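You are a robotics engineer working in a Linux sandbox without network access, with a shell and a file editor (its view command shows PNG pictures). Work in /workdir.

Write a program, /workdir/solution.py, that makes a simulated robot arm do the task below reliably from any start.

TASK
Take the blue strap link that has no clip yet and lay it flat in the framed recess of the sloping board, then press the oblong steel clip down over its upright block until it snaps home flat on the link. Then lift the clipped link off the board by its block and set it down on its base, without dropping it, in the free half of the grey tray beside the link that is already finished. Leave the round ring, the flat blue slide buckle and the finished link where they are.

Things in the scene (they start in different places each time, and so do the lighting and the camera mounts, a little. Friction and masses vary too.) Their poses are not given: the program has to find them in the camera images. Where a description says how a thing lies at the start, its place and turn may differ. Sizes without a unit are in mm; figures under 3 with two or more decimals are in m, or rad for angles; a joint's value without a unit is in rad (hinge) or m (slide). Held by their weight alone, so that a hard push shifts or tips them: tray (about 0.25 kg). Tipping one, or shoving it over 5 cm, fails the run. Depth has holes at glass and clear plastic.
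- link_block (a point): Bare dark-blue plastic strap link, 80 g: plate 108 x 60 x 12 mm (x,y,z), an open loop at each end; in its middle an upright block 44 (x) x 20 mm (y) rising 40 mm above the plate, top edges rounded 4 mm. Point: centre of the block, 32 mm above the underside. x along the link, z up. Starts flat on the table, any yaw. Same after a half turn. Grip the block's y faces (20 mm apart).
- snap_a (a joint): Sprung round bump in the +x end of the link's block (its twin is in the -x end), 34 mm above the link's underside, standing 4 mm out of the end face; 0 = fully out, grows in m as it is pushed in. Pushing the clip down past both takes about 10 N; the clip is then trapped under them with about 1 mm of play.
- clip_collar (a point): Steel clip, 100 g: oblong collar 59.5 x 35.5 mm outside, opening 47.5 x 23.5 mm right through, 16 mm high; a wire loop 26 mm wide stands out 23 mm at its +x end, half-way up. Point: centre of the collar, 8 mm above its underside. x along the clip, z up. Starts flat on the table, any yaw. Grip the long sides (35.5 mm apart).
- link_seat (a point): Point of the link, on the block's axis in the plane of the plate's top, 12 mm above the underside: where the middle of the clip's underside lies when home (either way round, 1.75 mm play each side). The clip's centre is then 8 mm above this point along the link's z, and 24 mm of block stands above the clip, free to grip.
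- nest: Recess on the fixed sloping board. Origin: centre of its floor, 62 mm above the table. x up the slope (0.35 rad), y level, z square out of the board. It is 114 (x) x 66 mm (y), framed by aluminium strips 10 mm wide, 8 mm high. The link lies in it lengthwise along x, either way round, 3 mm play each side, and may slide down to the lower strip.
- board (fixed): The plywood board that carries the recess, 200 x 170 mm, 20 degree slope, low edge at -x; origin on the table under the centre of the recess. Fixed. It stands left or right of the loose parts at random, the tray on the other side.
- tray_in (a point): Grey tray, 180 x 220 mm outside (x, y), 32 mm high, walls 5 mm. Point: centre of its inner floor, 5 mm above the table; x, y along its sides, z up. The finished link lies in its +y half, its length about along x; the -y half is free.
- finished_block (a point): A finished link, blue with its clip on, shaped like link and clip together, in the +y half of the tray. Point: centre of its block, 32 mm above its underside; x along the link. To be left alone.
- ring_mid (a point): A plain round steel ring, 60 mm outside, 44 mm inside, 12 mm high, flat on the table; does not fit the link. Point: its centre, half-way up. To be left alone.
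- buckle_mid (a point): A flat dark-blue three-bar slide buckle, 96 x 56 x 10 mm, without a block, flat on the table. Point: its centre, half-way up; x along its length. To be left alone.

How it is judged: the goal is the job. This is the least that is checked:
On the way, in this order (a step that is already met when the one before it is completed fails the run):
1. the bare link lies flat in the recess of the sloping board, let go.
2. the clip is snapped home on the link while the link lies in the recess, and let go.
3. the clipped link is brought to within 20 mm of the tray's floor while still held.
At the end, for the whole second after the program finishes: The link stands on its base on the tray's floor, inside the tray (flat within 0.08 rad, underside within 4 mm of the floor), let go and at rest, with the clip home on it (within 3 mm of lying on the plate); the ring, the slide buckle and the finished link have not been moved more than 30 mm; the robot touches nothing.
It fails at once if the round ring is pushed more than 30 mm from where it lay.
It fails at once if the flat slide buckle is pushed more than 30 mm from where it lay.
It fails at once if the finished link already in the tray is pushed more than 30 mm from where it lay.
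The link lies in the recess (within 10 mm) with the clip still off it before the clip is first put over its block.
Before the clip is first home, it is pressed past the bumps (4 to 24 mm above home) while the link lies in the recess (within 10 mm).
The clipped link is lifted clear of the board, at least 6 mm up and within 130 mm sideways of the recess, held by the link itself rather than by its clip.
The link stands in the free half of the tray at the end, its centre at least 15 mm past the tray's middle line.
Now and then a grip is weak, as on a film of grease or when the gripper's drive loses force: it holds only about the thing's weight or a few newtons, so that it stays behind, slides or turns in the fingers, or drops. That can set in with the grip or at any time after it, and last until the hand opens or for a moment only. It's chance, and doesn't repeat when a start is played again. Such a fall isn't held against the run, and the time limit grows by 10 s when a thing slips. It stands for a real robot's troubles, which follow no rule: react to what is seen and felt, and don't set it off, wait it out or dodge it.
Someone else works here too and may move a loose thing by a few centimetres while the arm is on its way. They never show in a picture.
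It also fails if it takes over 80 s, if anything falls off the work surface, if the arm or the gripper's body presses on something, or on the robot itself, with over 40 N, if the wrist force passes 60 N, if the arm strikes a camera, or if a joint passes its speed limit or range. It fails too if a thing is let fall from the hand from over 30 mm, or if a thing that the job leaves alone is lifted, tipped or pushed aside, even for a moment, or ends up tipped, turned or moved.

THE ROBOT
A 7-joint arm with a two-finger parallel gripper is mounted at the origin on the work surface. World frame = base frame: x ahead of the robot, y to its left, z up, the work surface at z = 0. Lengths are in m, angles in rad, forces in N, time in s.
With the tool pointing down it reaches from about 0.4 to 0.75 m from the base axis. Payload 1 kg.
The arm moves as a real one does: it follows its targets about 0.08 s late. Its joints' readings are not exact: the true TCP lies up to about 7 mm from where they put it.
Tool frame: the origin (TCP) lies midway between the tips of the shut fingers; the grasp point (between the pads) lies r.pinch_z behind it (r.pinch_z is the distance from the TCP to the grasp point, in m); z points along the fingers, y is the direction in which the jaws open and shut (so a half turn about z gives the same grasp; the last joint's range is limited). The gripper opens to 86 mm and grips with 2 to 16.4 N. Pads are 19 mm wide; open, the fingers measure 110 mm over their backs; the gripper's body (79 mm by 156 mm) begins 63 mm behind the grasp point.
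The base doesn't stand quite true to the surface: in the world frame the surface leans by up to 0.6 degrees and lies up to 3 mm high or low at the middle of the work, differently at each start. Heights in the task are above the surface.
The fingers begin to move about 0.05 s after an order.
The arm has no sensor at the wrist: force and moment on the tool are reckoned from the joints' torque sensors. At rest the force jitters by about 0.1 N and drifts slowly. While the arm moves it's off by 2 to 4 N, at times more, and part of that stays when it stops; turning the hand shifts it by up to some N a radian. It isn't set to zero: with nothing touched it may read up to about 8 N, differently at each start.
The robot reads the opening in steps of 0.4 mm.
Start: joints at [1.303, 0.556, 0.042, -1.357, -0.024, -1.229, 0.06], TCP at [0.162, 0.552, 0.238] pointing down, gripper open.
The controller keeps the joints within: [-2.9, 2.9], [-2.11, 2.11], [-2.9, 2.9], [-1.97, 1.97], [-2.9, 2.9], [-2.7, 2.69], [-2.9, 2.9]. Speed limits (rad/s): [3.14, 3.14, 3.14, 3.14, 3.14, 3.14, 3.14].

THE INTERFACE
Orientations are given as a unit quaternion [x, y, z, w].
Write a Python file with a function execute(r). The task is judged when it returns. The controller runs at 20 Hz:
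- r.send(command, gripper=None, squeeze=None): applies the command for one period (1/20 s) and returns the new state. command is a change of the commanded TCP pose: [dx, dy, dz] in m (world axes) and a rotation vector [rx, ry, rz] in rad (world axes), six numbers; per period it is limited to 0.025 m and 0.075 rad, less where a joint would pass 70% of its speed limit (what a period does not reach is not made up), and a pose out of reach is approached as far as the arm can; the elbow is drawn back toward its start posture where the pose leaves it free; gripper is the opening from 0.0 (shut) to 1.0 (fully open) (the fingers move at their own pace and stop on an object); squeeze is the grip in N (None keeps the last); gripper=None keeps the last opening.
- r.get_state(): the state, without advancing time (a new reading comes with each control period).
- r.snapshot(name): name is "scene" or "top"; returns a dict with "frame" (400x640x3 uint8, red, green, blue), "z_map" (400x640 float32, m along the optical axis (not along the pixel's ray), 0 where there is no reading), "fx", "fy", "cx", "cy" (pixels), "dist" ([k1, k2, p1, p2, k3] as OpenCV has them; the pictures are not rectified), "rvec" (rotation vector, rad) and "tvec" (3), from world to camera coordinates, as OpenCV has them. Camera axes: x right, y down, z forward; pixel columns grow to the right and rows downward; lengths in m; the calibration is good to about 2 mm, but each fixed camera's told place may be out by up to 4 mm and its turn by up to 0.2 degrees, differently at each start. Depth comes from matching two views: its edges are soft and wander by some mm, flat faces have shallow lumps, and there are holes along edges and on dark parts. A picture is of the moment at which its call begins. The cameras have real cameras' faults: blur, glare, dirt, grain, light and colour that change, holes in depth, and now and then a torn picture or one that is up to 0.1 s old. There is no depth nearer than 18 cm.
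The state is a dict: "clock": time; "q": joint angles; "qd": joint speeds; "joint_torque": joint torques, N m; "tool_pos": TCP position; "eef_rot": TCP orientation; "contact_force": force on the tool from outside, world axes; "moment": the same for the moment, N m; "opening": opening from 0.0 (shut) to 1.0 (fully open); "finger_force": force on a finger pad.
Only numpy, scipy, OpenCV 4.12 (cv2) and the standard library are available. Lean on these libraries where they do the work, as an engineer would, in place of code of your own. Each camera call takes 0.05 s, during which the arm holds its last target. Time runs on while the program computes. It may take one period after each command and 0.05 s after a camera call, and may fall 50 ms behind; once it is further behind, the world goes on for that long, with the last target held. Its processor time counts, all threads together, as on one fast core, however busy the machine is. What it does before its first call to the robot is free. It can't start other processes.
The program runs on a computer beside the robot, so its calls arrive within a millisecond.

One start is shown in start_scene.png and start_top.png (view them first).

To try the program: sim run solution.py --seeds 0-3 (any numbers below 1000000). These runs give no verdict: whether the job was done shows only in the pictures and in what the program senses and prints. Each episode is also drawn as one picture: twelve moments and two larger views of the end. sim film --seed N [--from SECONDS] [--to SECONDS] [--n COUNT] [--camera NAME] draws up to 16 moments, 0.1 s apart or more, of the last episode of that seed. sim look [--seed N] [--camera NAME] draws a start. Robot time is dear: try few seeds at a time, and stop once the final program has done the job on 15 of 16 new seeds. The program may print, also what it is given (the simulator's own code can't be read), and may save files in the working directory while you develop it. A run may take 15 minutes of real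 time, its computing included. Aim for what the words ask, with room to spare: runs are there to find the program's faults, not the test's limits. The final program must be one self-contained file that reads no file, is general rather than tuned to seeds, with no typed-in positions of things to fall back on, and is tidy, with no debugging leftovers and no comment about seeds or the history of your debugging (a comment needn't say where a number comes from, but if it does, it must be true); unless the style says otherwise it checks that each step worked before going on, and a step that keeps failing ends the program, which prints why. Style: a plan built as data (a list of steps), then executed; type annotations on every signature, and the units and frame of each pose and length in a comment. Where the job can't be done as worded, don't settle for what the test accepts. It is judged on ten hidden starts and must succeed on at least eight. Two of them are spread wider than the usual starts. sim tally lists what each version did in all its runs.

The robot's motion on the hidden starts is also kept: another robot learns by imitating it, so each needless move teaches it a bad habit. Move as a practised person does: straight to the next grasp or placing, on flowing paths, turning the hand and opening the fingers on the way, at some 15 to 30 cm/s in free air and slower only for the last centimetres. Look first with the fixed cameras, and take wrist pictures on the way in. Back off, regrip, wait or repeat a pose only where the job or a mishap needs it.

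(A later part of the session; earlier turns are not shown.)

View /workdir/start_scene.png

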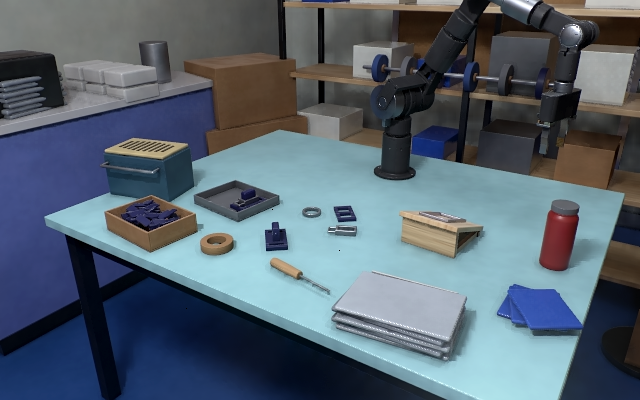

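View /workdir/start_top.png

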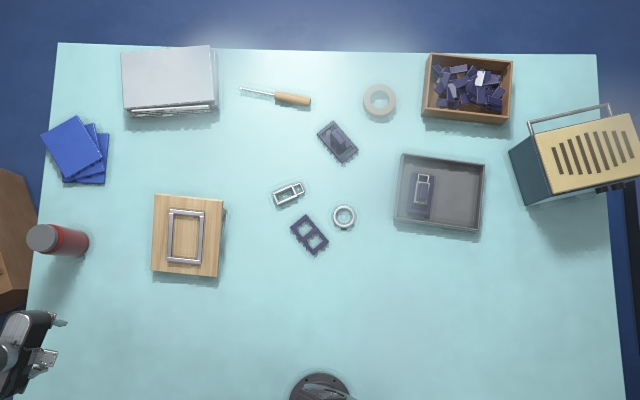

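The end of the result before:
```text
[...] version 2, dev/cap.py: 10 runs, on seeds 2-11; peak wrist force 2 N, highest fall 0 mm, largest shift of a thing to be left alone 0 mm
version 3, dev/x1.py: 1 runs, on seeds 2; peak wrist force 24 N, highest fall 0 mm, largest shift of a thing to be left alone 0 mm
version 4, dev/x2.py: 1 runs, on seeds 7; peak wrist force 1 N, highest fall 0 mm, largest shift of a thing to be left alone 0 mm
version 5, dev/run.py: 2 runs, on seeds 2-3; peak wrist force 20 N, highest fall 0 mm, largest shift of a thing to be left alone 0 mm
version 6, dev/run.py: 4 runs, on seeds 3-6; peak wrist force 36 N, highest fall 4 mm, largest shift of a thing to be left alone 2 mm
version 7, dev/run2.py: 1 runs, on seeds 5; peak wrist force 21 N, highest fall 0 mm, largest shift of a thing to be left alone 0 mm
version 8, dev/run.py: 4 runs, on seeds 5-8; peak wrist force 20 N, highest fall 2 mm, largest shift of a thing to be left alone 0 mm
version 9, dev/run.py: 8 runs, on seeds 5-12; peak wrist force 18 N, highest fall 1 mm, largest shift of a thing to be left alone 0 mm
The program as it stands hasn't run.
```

```bash
cd /workdir && cat dev/show.py; cat dev/t12.py; ls data | grep -E '17973|18125|17995|17963|18045|18042|18071|18139'; cat out.txt | head -120
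```

```text
import sys,pickle,glob; sys.path.insert(0,'/workdir')
from solution import *
import solution as S
I=np.eye(4); np.set_printoptions(precision=1,suppress=True,linewidth=220)
src=open('/workdir/dev/vis.py').read(); exec(src[src.index('FLIP'):])
def load(n):
    fn=sorted(glob.glob('/workdir/data/r_*%s*.pkl'%n))[-1]; L=pickle.load(open(fn,'rb'))
    for k in range(45,L.get('more',0),45): L['shots']+=pickle.load(open(fn.replace('/r_','/m_')[:-4]+'_%d.pkl'%k,'rb'))
    for s in L['shots']:
        if s['shot']['z_map'].dtype==np.uint16: s['shot']['z_map']=s['shot']['z_map'].astype(np.float32)/1e4
    return L
def fits(L,by=('see_hand','see_held','see_laid_link'),pic=None,t0=0,t1=99):
    ims=[]
    for f in L['fits']:
        if not t0<=f['t']<=t1: continue
        nm=f['placed'][0][0]; w=f['where']@f['placed'][0][1]
        if by and f['by'] not in by: continue
        print('%.2f'%f['t'],f['by'],nm,[L['shots'][i]['cam'][0] for i,_ in f['views']],'sup %.2f'%f['support'],'d',mm(f['where'],f['start']),'at',w[:3,3]*1000,'nest',mm(facing(w,L['nest']),L['nest']) if f['by'] in('see_held','see_laid_link') else 'off %s'%(f['off']*1000))
        if pic and pic(f):
            for i,c in f['views']:
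                ims.append(draw(View(L['shots'][i]['shot'],c),[(getattr(S,n),f['where']@p) for n,p in f['placed']],*((90,4) if nm in('HAND','TRAY','NEST') else (60,6)),'%.1f %s %.2f'%(f['t'],f['by'],f['support'])))
    return ims
def trace(L,a,b,k=1):
    N=L['nest']
    for l,n in list(zip(L['log'],L['log'][1:]))[::k]:
        if a<=l['clock']<=b:
            h=shifted(hand_of(l),l['off']); aim=shifted(n['aim'],l['off'])
            print('%.2f'%l['clock'],'hand',mm(h,N),'err',mm(h,aim)[:3],'F',l['contact_force']@N[:3,:3],'gap %.1f ff %.1f'%(l['opening']*86,l['finger_force']))
if __name__=='__main__':
    L=load(sys.argv[1])
    if sys.argv[2]=='fits': sheet(fits(L,pic=lambda f:f['prior'][4]!=.08),6,'fit')
    elif sys.argv[2]=='all': sheet(fits(L,by=None,pic=lambda f:True,t0=float(sys.argv[3]),t1=float(sys.argv[4])),6,'fit')
    else: trace(L,float(sys.argv[3]),float(sys.argv[4]),int(sys.argv[5]) if len(sys.argv)>5 else 1)
from show import *
ims=[]
N2={'cur':NEST,'frame':Shape(frame(57,33,10,0,8),ANY,ANY,piece=.012),'board':Shape([NEST.prisms[0]],ANY,ANY,piece=.012),'b100':Shape([box(-100,100,-85,85,-12,0)],ANY,ANY,piece=.012)}
for n in('17612','17604','17605','17710','16937','16938','16502'):
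    L=load(n); N=L['nest']; V0=View(L['shots'][0]['shot'],I)
    f=[f for f in L['fits'] if f['by'] in('see_laid_link','seat_link')][0]; V=[View(L['shots'][i]['shot'],c) for i,c in f['views']]
    out=[f"{k} {mm(refine([V0],[(S,I)],N,ON_SURFACE).where,N)[[0,1,5]]}" for k,S in N2.items()]
    a=settle(V[1:],LINK,[N],.005); b=settle(V,LINK,[N],.005)
    print(n,*out,'link top',mm(a.where,N)[[0,1,5]],'both',mm(b.where,N)[[0,1,5]])
    ims+=[draw(V0,[(N2['frame'],N)],64,7,n),draw(V[1],[(LINK,a.where)],64,7,n)]
sheet(ims[:12],4,'fit')
m_60_36_18125_45.pkl
r_37_-29_17973.pkl
r_41_-39_18045.pkl
r_46_-36_17995.pkl
r_46_38_18071.pkl
r_48_26_17963.pkl
r_53_38_18042.pkl
r_60_-24_18139.pkl
r_60_36_18125.pkl
seed 5: ran (27.49 s, 0.19 s of it while the program computed)
  peaks : {'wrist_N': 14.56, 'joint_speed': 0.68}
    link stop 0.40466420830570504
    clip stop 1.1155282023020823
    tray stop -0.8976485289139552
     26.2 s  done: withdraw
    log 37_-29_17973
seed 6: ran (50.95 s, 0.65 s of it while the program computed)
  peaks : {'wrist_N': 15.02, 'joint_speed': 0.48}
      4.3 s  could not lay the link in the recess: the link slipped out of the fingers
    link stop 5.310050423803669
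    link stop 4.594759636682294
    link stop 4.731028813743487
    link stop 4.546224185351972
     19.4 s  could not lay the link in the recess: the link keeps landing on the strips
    link stop 5.2904526217900925
    link stop 4.431152754022963
    link stop 4.595804420208502
    link stop 4.578708821719027
     34.7 s  could not lay the link in the recess: the link keeps landing on the strips
    link stop 5.153380755542073
    link stop 9.245118533297584
    link stop 4.859695517312606
    link stop 4.906970489747586
     49.6 s  could not lay the link in the recess: the link keeps landing on the strips
    Giving up: 'lay the link in the recess' failed 4 times, last because the link keeps landing on the strips.
    log 60_36_18125
seed 7: ran (30.42 s, 0.28 s of it while the program computed)
  peaks : {'wrist_N': 17.48, 'joint_speed': 0.33}
    link stop 4.532240224476847
    link stop 7.815132920501622
    link stop 8.136279780532856
    link stop 0.007513998887473394
    clip stop -1.1122152411320863
    tray stop 0.8101140803744646
     29.1 s  done: withdraw
    log 46_-36_17995
seed 8: ran (23.37 s, 0.28 s of it while the program computed)
  peaks : {'wrist_N': 17.38, 'joint_speed': 0.27}; upsets: ['link was moved 16 mm at 3.3 s']
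    link stop 0.8690565536661615
    clip stop 0.26489900892978646
    tray stop -1.197183727153682
     22.1 s  done: withdraw
    log 48_26_17963
seed 9: ran (24.66 s, 0.26 s of it while the program computed)
  peaks : {'wrist_N': 15.47, 'joint_speed': 0.51}; upsets: ['link was moved 22 mm at 3.5 s']
    link stop 0.6886544067700242
    clip stop -0.17667179644725167
    tray stop 10.173643274510875
     23.4 s  done: withdraw
    log 41_-39_18045
seed 10: ran (25.07 s, 0.32 s of it while the program computed)
  peaks : {'wrist_N': 12.72, 'joint_speed': 0.32}
    link stop 1.9434376405936815
    clip stop 1.5096074861774
    tray stop 0.09615806126282711
     23.8 s  done: withdraw
    log 53_38_18042
seed 11: ran (25.54 s, 0.24 s of it while the program computed)
  peaks : {'wrist_N': 15.81, 'joint_speed': 0.46}
    link stop 1.787601927098835
    clip stop 0.9463839296426357
    tray stop -1.313441225814692
     24.2 s  done: withdraw
    log 46_38_18071
seed 12: ran (23.22 s, 0.17 s of it while the program computed)
  peaks : {'wrist_N': 15.02, 'joint_speed': 0.23}
    link stop 4.712874287824908
    link stop 0.04535079525613828
    clip stop -2.207855977990308
    tray stop -2.9378500277463524
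     21.9 s  done: withdraw
    log 60_-24_18139
8 run
```

```bash
cd /workdir/dev && python3 show.py 18125 all 0 1.0 | cut -c1-220; cp ../pics/fit.png ../pics/fit_a.png 2>/dev/null || ls pics ../pics; python3 show.py 18125 all 7 14 | cut -c1-220; cat vis.py | sed -n '1,60p'
```

```text
0.15 survey NEST ['t'] sup 0.71 d [-1.3 -2.2 -0.  -0.   0.  -5.5] at [600.5 364.   65.3] nest off [0. 0. 0.]
0.15 settle TRAY ['t'] sup 0.63 d [-1.3 -0.5 -0.  -0.   0.  21.1] at [ 535.  -353.3    4.8] nest off [0. 0. 0.]
0.15 settle LINK ['t'] sup 0.75 d [ 0.9 -1.2  0.   0.   0.  18.5] at [421.2 168.8   4.7] nest off [0. 0. 0.]
0.15 settle CLIP ['t'] sup 0.58 d [ 0.8 -0.2 -0.  -0.  -0.  39.6] at [536.6 -38.4   4.3] nest off [0. 0. 0.]
0.15 settle CLIP ['t'] sup 0.13 d [  0.2   0.7   0.   -0.   -0.  -39.2] at [642.8  93.5   3.4] nest off [0. 0. 0.]
0.15 settle CLIP ['t'] sup 0.15 d [  0.7   0.3   0.   -0.    0.  -27.1] at [449.4 -91.9   4.9] nest off [0. 0. 0.]
0.48 align_scene_camera LINK ['s'] sup 0.69 d [-0.   0.  -0.4 -0.5 -0.6 -1.6] at [424.6 167.5   0.7] nest off [0. 0. 0.]
8.48 see_hand HAND ['s', 't'] sup 0.67 d [-0.3 -0.8  0.9 -0.  -0.  -0. ] at [582.  366.6 111.1] nest off [ 4.5 -0.4  4.5]
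8.48 see_held LINK ['s', 't'] sup 0.53 d [ 0.3  0.7  2.3  0.  -6.5  0.7] at [590.1 366.7  90. ] nest [-1.6  1.8 26.8  2.6 -8.2  1.3]
8.48 see_held LINK ['s', 't'] sup 0.55 d [ 2.   0.5  1.7  0.  50.7  0.8] at [590.4 366.5  90.1] nest [ -1.3   1.7  26.9   2.6 -31.    1.4]
9.58 see_hand HAND ['s', 't'] sup 0.66 d [-0.4 -0.9  2.8  0.   0.  -0. ] at [592.4 365.7  90.9] nest off [ 1.2 -0.9  4.4]
9.58 see_held LINK ['s', 't'] sup 0.40 d [ 1.9 -0.6  3.1 -0.  -5.2  0.2] at [601.2 365.2  73.4] nest [ 3.3  1.2  7.4  2.7 -8.9  0.9]
9.58 see_held LINK ['s', 't'] sup 0.50 d [ 3.1  0.  -0.3 -0.  -4.   0.6] at [602.8 364.2  70.5] nest [  4.    0.3   4.1   2.6 -87.7   1.1]
10.13 see_hand HAND ['s', 't'] sup 0.65 d [ 0.1 -1.2  1.3  0.   0.   0. ] at [585.7 365.6 107.7] nest off [ 1.4 -1.   3.5]
10.13 see_held LINK ['s', 't'] sup 0.47 d [-0.4  0.8  0.7 -0.   1.4  1.6] at [595.5 364.8  87.7] nest [  2.8   0.4  22.8   0.3 -82.6   1.4]
10.13 see_held LINK ['s', 't'] sup 0.48 d [ 1.8  0.8  0.7 -0.   4.6  2. ] at [595.5 366.2  88. ] nest [  2.8   1.8  23.1   0.3 -79.4   1.7]
11.28 see_hand HAND ['s', 't'] sup 0.65 d [ 0.  -0.7  2.7 -0.  -0.  -0. ] at [591.2 365.8  90.3] nest off [ 1.8 -1.3  3.6]
11.28 see_held LINK ['s', 't'] sup 0.49 d [ 1.6 -0.6  2.9  0.  -4.8 -0.1] at [599.  364.6  72.6] nest [ 1.1  0.4  7.4 -0.9 -6.   0.5]
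11.28 see_held LINK ['s', 't'] sup 0.54 d [-0.3 -0.7 -0.5 -0.  -2.5 -0. ] at [600.8 364.3  69.7] nest [  1.8   0.4   4.1  -1.1 -83.8   0.6]
11.88 see_hand HAND ['s', 't'] sup 0.65 d [ 0.2 -0.6  1.  -0.  -0.  -0. ] at [586.3 366.1 107.5] nest off [ 1.8 -0.8  3.5]
11.88 see_held LINK ['s', 't'] sup 0.54 d [-0.2  1.   0.8 -0.  -0.5  1.7] at [595.6 365.6  87.6] nest [  2.9   1.2  22.7   0.2 -83.3   1.8]
11.88 see_held LINK ['s', 't'] sup 0.54 d [-0.1  1.   0.9 -0.  -0.7  1.7] at [595.6 365.6  87.8] nest [  2.9   1.2  22.9   0.2 -83.6   1.8]
13.08 see_hand HAND ['s', 't'] sup 0.62 d [ 0.4 -0.5  2.6 -0.  -0.   0. ] at [594.6 367.   91.5] nest off [ 2.1 -0.8  3.4]
13.08 see_held LINK ['s', 't'] sup 0.44 d [ 1.7 -0.5  3.1  0.  -4.4  0. ] at [602.  366.1  74.2] nest [ 4.3  2.2  8.  -0.4 -5.4  0.7]
13.08 see_held LINK ['s', 't'] sup 0.50 d [ 1.9  0.4  0.5  0.  31.9  0.8] at [605.  365.3  69.1] nest [   5.5    1.7    2.2   -1.  -129.1    1.5]
13.63 see_hand HAND ['s', 't'] sup 0.67 d [-0.1 -0.9  1.4  0.  -0.  -0. ] at [587.9 364.8 110.6] nest off [ 2.2 -0.6  3.6]
13.63 see_held LINK ['s', 't'] sup 0.44 d [-0.1  0.5  1.  -0.   6.7  1. ] at [597.8 363.7  89.1] nest [   5.5   -0.6   23.3   -0.3 -122.6   -1.6]
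13.63 see_held LINK ['s', 't'] sup 0.49 d [ 0.5  0.4  0.1 -0.  35.6  1.1] at [597.2 365.1  90.1] nest [  5.2   0.8  24.5  -0.1 -93.7  -1.5]
import pickle,sys,time
exec(open('/workdir/dev/p1_geom.py').read()+open('/workdir/dev/p2_fit.py').read())
I=np.eye(4); np.set_printoptions(precision=2,suppress=True,linewidth=200)
FLIP=pose(turn=(np.pi,0,0))
def hand_of(s): return pose(s['tool_pos'],Rotation.from_quat(s['eef_rot']).as_rotvec())@FLIP
def draw(view,items,size=80,k=6,txt='',centre=None):
    os_=[Outline.of(view,s,p,()) for s,p in items]
    c=np.vstack([o.pixels for o in os_]); c=(c.min(0)+c.max(0))/2; o0=size/2-c
    im=cv2.warpAffine(np.clip(view.image[...,::-1]*[210,210,170],0,255).astype(np.uint8),np.c_[np.eye(2)*k,o0*k],(size*k,size*k),flags=cv2.INTER_CUBIC)
    for o in os_:
        hid=sample(view.nearest,o.pixels[None])[0]<o.depth.min()-OCCLUSION_GAP
        for p,s,h in zip(o.pixels,o.span,hid):
            if not h: cv2.line(im,tuple(((p+o0-s*.3)*k*16).astype(int)),tuple(((p+o0+s*.3)*k*16).astype(int)),(0,0,255),1,cv2.LINE_AA,4)
    cv2.putText(im,txt,(3,15),0,.5,(0,255,255),1); return im
def sheet(ims,n,name):
    ims=list(ims)
    while len(ims)%n: ims.append(ims[0]*0)
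    cv2.imwrite('/workdir/pics/'+name+'.png',np.vstack([np.hstack(ims[i:i+n]) for i in range(0,len(ims),n)]))
def table(c):
    n=np.r_[-c[:2],1]; n/=np.linalg.norm(n); return pose((0,0,c[2]),np.cross([0,0,1],n))
def mm(a,b): return difference(inverse(b)@a,I)*1000
```

View /workdir/pics/fit.png

View /workdir/pics/fit_a.png

```bash
cd /workdir/dev && python3 show.py 18125 trace 8.3 11.4
```

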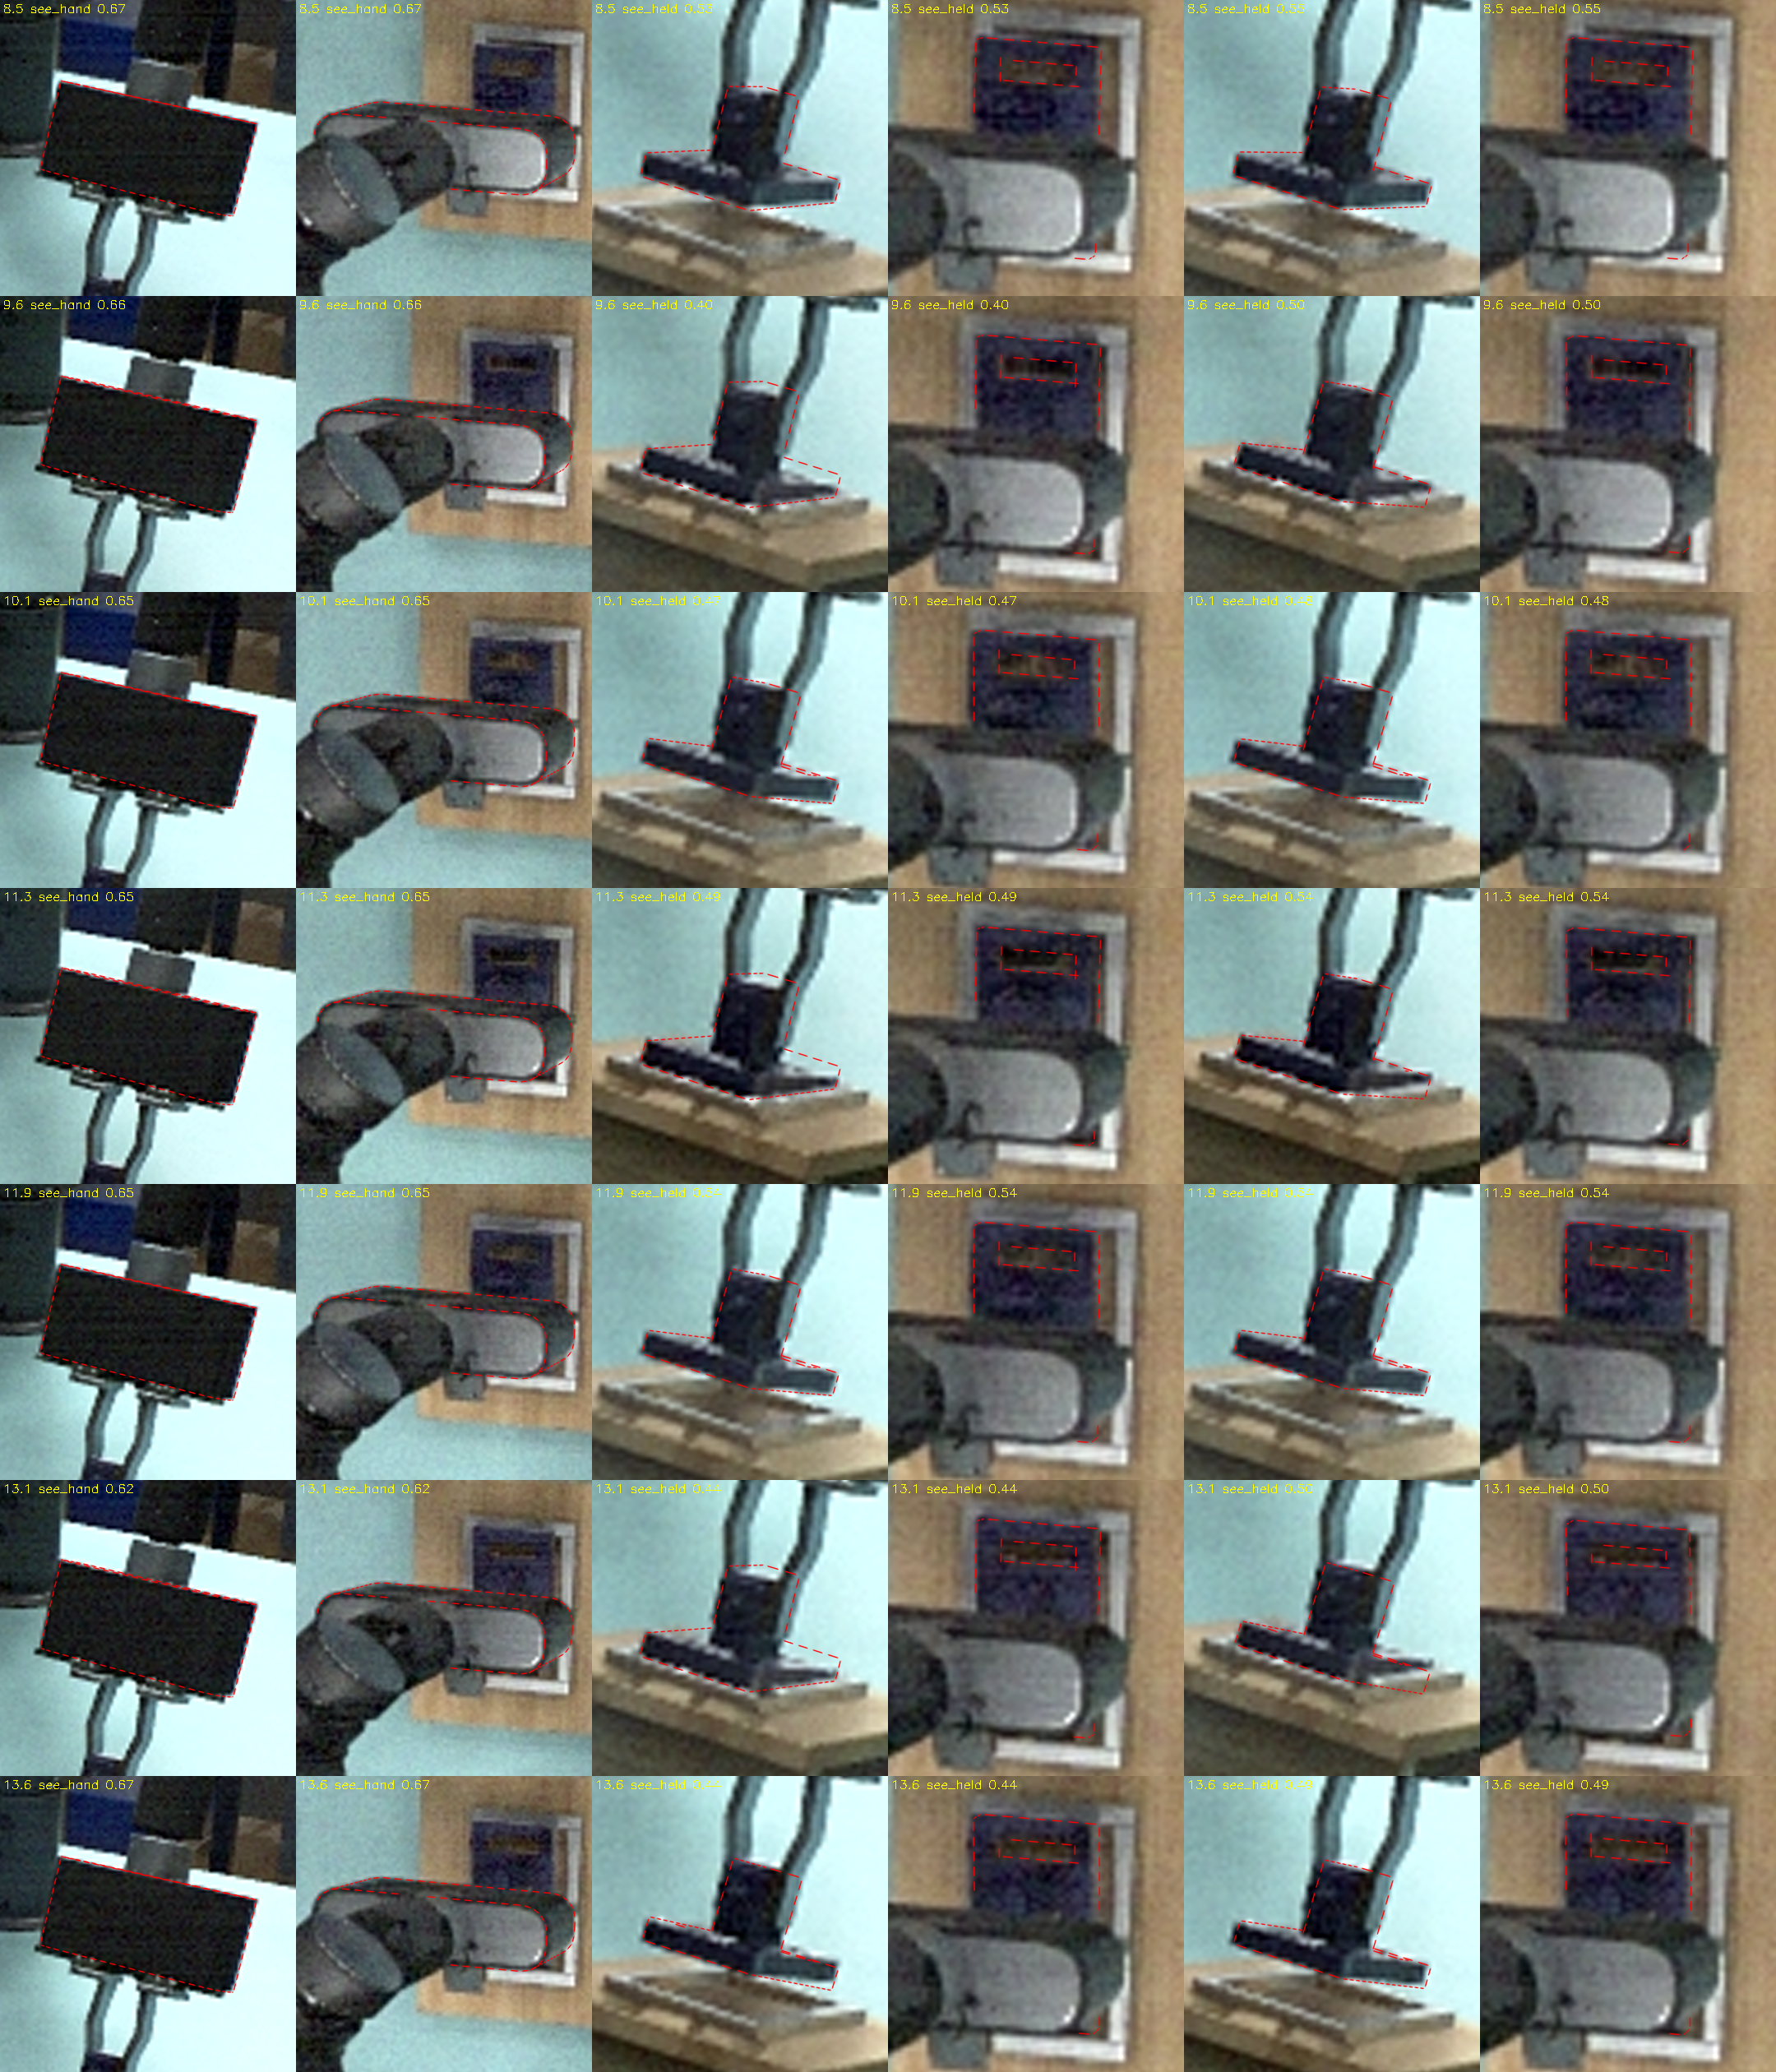

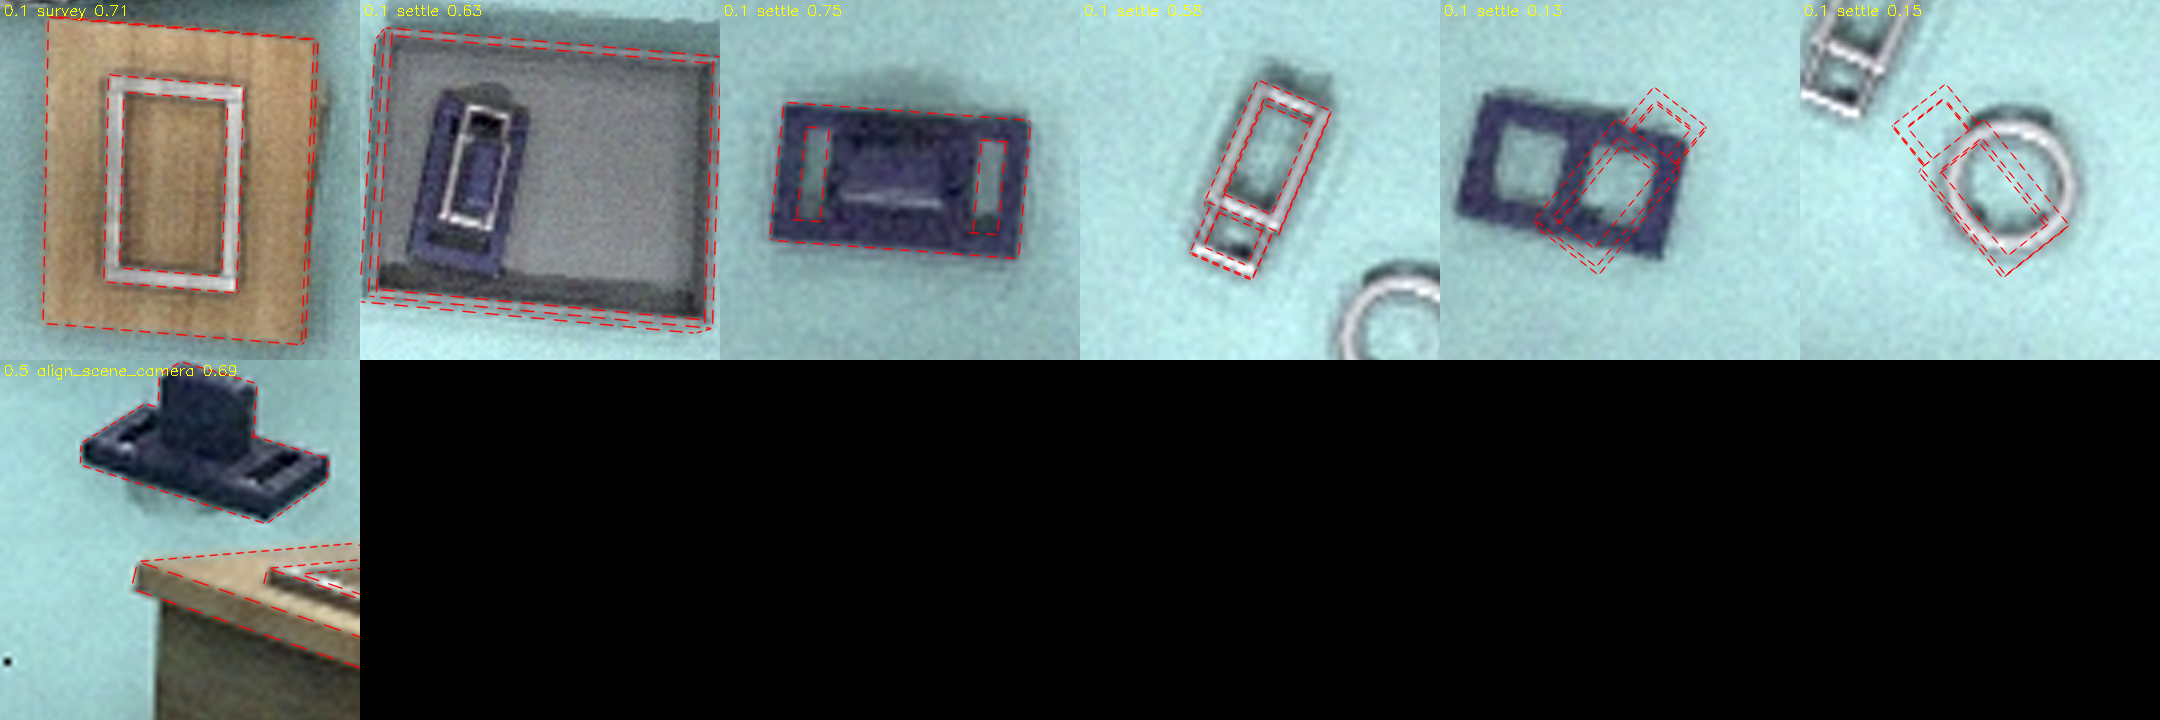

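```text
8.33 hand [ 1.   1.6 50.7  2.8 -1.6  0.1] err [0.9 1.6 3.4] F [ 2.4 -2.1  1.2] gap 20.1 ff 16.3
8.38 hand [ 1.5  2.1 49.2  3.5 -2.8  0.5] err [1.4 2.1 2.3] F [ 3.2 -1.8  1.1] gap 20.1 ff 16.3
8.53 hand [-3.6 -0.8 47.2 -1.2  1.8  0. ] err [-1.1 -0.1 -0. ] F [ 2.6 -2.4  1.3] gap 20.1 ff 16.3
8.58 hand [-2.8 -0.1 47.2 -0.3 -0.2  1. ] err [-1.2  0.6  1.5] F [ 3.1 -2.   2.5] gap 20.1 ff 16.3
8.63 hand [-2.4  0.5 45.7  0.5 -0.4  1.5] err [-1.7  1.1  1.5] F [ 3.2 -0.8  1.5] gap 20.1 ff 16.3
8.68 hand [-2.9 -0.6 43.5 -1.5  2.9  0.5] err [-2.6  0.   0.8] F [ 2.2 -1.3  1. ] gap 20.1 ff 16.3
8.73 hand [-1.9 -1.7 41.9 -2.3  3.2 -1. ] err [-1.7 -1.   0.7] F [ 2.8 -2.2  1.5] gap 20.1 ff 16.3
8.78 hand [ 0.2 -1.7 41.2 -1.1 -0.2 -1.8] err [ 0.5 -1.1  1.4] F [ 3.1 -2.2  1.7] gap 20.1 ff 16.3
8.83 hand [ 1.2 -1.3 40.3  0.  -1.8 -1.8] err [ 1.4 -0.6  2.1] F [ 2.8 -2.5  2.1] gap 20.1 ff 16.3
8.88 hand [ 0.7 -0.6 38.7  0.8 -1.2 -1.4] err [0.9 0.  2. ] F [ 3.1 -3.   1.6] gap 20.1 ff 16.3
8.93 hand [-0.4 -0.3 37.1  0.8  0.6 -1. ] err [-0.2  0.3  1.9] F [ 2.8 -2.7  1.2] gap 20.1 ff 16.3
8.98 hand [-0.6 -0.3 35.8  0.9  0.6 -0.8] err [-0.3  0.4  2.1] F [ 2.8 -1.3  1.4] gap 20.1 ff 16.3
9.03 hand [-0.  -0.3 34.7  1.3 -0.4 -1. ] err [0.2 0.4 2.5] F [ 3.3 -1.6  1.2] gap 20.1 ff 16.3
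9.08 hand [ 0.4 -0.4 33.5  1.5 -1.  -1.4] err [0.6 0.2 2.8] F [ 3.8 -2.1  1.1] gap 20.1 ff 16.3
9.13 hand [ 0.5 -0.6 32.2  1.6 -1.1 -1.6] err [0.7 0.1 3. ] F [ 3.1 -2.6  0.3] gap 20.1 ff 16.3
9.18 hand [ 0.6 -0.5 31.2  1.7 -1.2 -1.2] err [0.8 0.1 3.5] F [ 1.7 -3.   3.5] gap 20.1 ff 16.3
9.23 hand [ 1.4  0.1 31.   2.9 -3.2 -1.4] err [1.6 0.8 4.8] F [ 2.2 -3.9  5.9] gap 20.1 ff 16.4
9.28 hand [ 2.2  1.  30.4  4.8 -5.2 -1.1] err [2.4 1.7 4.9] F [ 2.8 -3.7  6.3] gap 20.1 ff 16.4
9.33 hand [ 1.7  1.1 29.   4.8 -4.2 -0.8] err [1.9 1.8 4.3] F [ 2.4 -3.9  5.3] gap 20.1 ff 16.4
9.38 hand [ 1.1  1.1 27.9  4.1 -3.  -0.5] err [1.3 1.8 4. ] F [ 2.3 -4.6  8.2] gap 20.1 ff 16.4
9.43 hand [ 1.1  1.2 27.9  4.  -3.  -0.5] err [1.3 1.8 4.7] F [ 1.4 -4.3 11. ] gap 20.1 ff 16.4
9.48 hand [ 1.1  1.2 27.9  2.8 -2.9 -0.2] err [ 1.4  1.8 -1. ] F [ 0.9 -4.8 15.5] gap 20.1 ff 16.4
9.63 hand [ 0.9  0.7 27.   2.5 -4.6  1. ] err [ 1.2  1.4 -2. ] F [ 4.4 -3.4  6.3] gap 20.1 ff 16.4
9.68 hand [ 0.5  0.6 27.   1.1 -4.3  2.3] err [ 0.8  1.  -4.9] F [ 4.9 -3.1  4.5] gap 20.1 ff 16.4
9.73 hand [-1.4 -0.8 27.3 -2.3  0.9  0.5] err [-1.2 -0.8 -8.7] F [ 3.4 -2.6 -0. ] gap 20.1 ff 16.4
9.78 hand [-4.  -3.  29.1 -7.3  7.7 -1.2] err [ -3.9  -3.3 -10.1] F [ 2.2 -4.2 -0.6] gap 20.1 ff 16.4
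9.83 hand [-3.4 -2.4 33.4 -6.2  6.7 -1.6] err [-3.3 -2.9 -8.2] F [ 2.3 -2.7 -0.4] gap 20.1 ff 16.4
9.88 hand [-0.7 -0.8 38.4 -2.1  1.5 -1.7] err [-0.7 -1.5 -4.8] F [ 2.5 -2.5  1.1] gap 20.1 ff 16.4
9.93 hand [ 1.1 -0.3 42.1 -0.1 -1.6 -2.6] err [ 1.1 -1.1 -2.1] F [ 2.2 -1.6  1.4] gap 20.1 ff 16.4
9.98 hand [ 1.2 -0.4 44.  -0.4 -1.5 -3. ] err [ 1.3 -1.2 -0.9] F [ 2.9 -1.6  0.5] gap 20.1 ff 16.4
10.03 hand [ 0.5  0.2 44.8 -0.1 -0.6 -2.2] err [ 0.5 -0.6 -0.1] F [ 2.9 -0.9  0.4] gap 20.1 ff 16.4
10.18 hand [-0.6  1.2 45.   0.7  1.  -0.4] err [-0.8  0.8  0.9] F [ 2.9 -1.1  2.1] gap 20.1 ff 16.4
10.23 hand [-0.4  0.7 44.6 -0.4  1.  -0.8] err [-0.2  0.4  2.1] F [ 3.3 -1.4  1.6] gap 20.1 ff 16.4
10.28 hand [-0.8 -0.  43.7 -1.5  1.8 -1.6] err [-0.2 -0.1  2.6] F [ 3.1 -2.   1.9] gap 20.1 ff 16.4
10.33 hand [-1.2 -0.3 42.3 -1.3  1.9 -2.5] err [-0.4 -0.3  2.7] F [ 2.8 -2.1  1.5] gap 20.1 ff 16.4
10.38 hand [-1.5 -0.3 41.2 -0.6  1.8 -3.2] err [-0.6 -0.3  3.1] F [ 2.  -2.8  1.4] gap 20.1 ff 16.4
10.43 hand [-0.9  0.  40.5  0.9  0.5 -3.4] err [-0.1  0.   3.9] F [ 2.3 -2.6  2.1] gap 20.1 ff 16.4
10.48 hand [-0.   0.5 39.8  2.7 -1.4 -3.8] err [0.9 0.5 4.8] F [ 3.2 -1.7  1.9] gap 20.1 ff 16.4
10.53 hand [ 0.7  0.6 39.1  3.7 -2.6 -4.5] err [1.6 0.6 5.5] F [ 2.9 -2.4  1.7] gap 20.1 ff 16.4
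10.58 hand [ 1.2  0.6 38.2  4.1 -3.3 -4.9] err [2.  0.6 5.3] F [ 2.7 -2.3  2.2] gap 20.1 ff 16.4
10.63 hand [ 1.2  0.5 36.9  3.9 -3.4 -4.8] err [2.1 0.5 4.1] F [ 2.6 -2.1  2.5] gap 20.1 ff 16.4
10.68 hand [ 0.4  0.  35.7  2.4 -1.6 -4.7] err [1.3 0.  3. ] F [ 1.6 -2.4  2.1] gap 20.1 ff 16.4
10.73 hand [-0.3 -0.2 34.9  1.3 -0.4 -4.3] err [ 0.6 -0.2  3.1] F [ 1.7 -2.4  2.5] gap 20.1 ff 16.4
10.78 hand [-0.2  0.3 34.3  1.9 -1.2 -3.6] err [0.7 0.4 4. ] F [ 1.5 -2.5  2.7] gap 20.1 ff 16.4
10.83 hand [ 0.1  0.9 33.2  2.6 -2.1 -3.2] err [0.9 0.9 4.4] F [ 2.7 -2.6  2.3] gap 20.1 ff 16.4
10.88 hand [-0.2  0.7 31.2  1.9 -1.4 -3. ] err [0.6 0.7 3.9] F [ 2.1 -2.1  1.6] gap 20.1 ff 16.4
10.93 hand [-0.9  0.1 28.9  0.4  0.1 -3.1] err [-0.   0.1  3.1] F [ 1.7 -3.3  1.2] gap 20.1 ff 16.4
10.98 hand [-1.3 -0.3 26.9 -0.7  1.  -2.9] err [-0.4 -0.3  1.9] F [ 0.6 -2.8  4.4] gap 20.1 ff 16.4
11.03 hand [-0.5  0.3 26.9  0.4 -1.  -2.4] err [0.3 0.3 2.6] F [ 1.9 -3.1  4.7] gap 20.1 ff 16.4
11.08 hand [-0.4  0.5 26.8  0.1 -0.9 -2.5] err [0.5 0.5 3.3] F [ 0.6 -3.9  9.5] gap 20.1 ff 16.4
11.13 hand [-0.4  0.6 26.8 -0.3 -0.7 -2.5] err [0.5 0.6 4. ] F [-0.7 -4.5 13.2] gap 20.1 ff 16.4
11.18 hand [-0.4  0.5 26.8 -0.8 -0.7 -2.4] err [ 0.5  0.5 -1. ] F [-1.  -4.7 15.2] gap 20.1 ff 16.4
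11.38 hand [-0.4  1.1 26.8 -1.  -2.  -2.2] err [ 0.4  0.5 -2.1] F [ 1.5 -3.6 11. ] gap 20.1 ff 16.4
```

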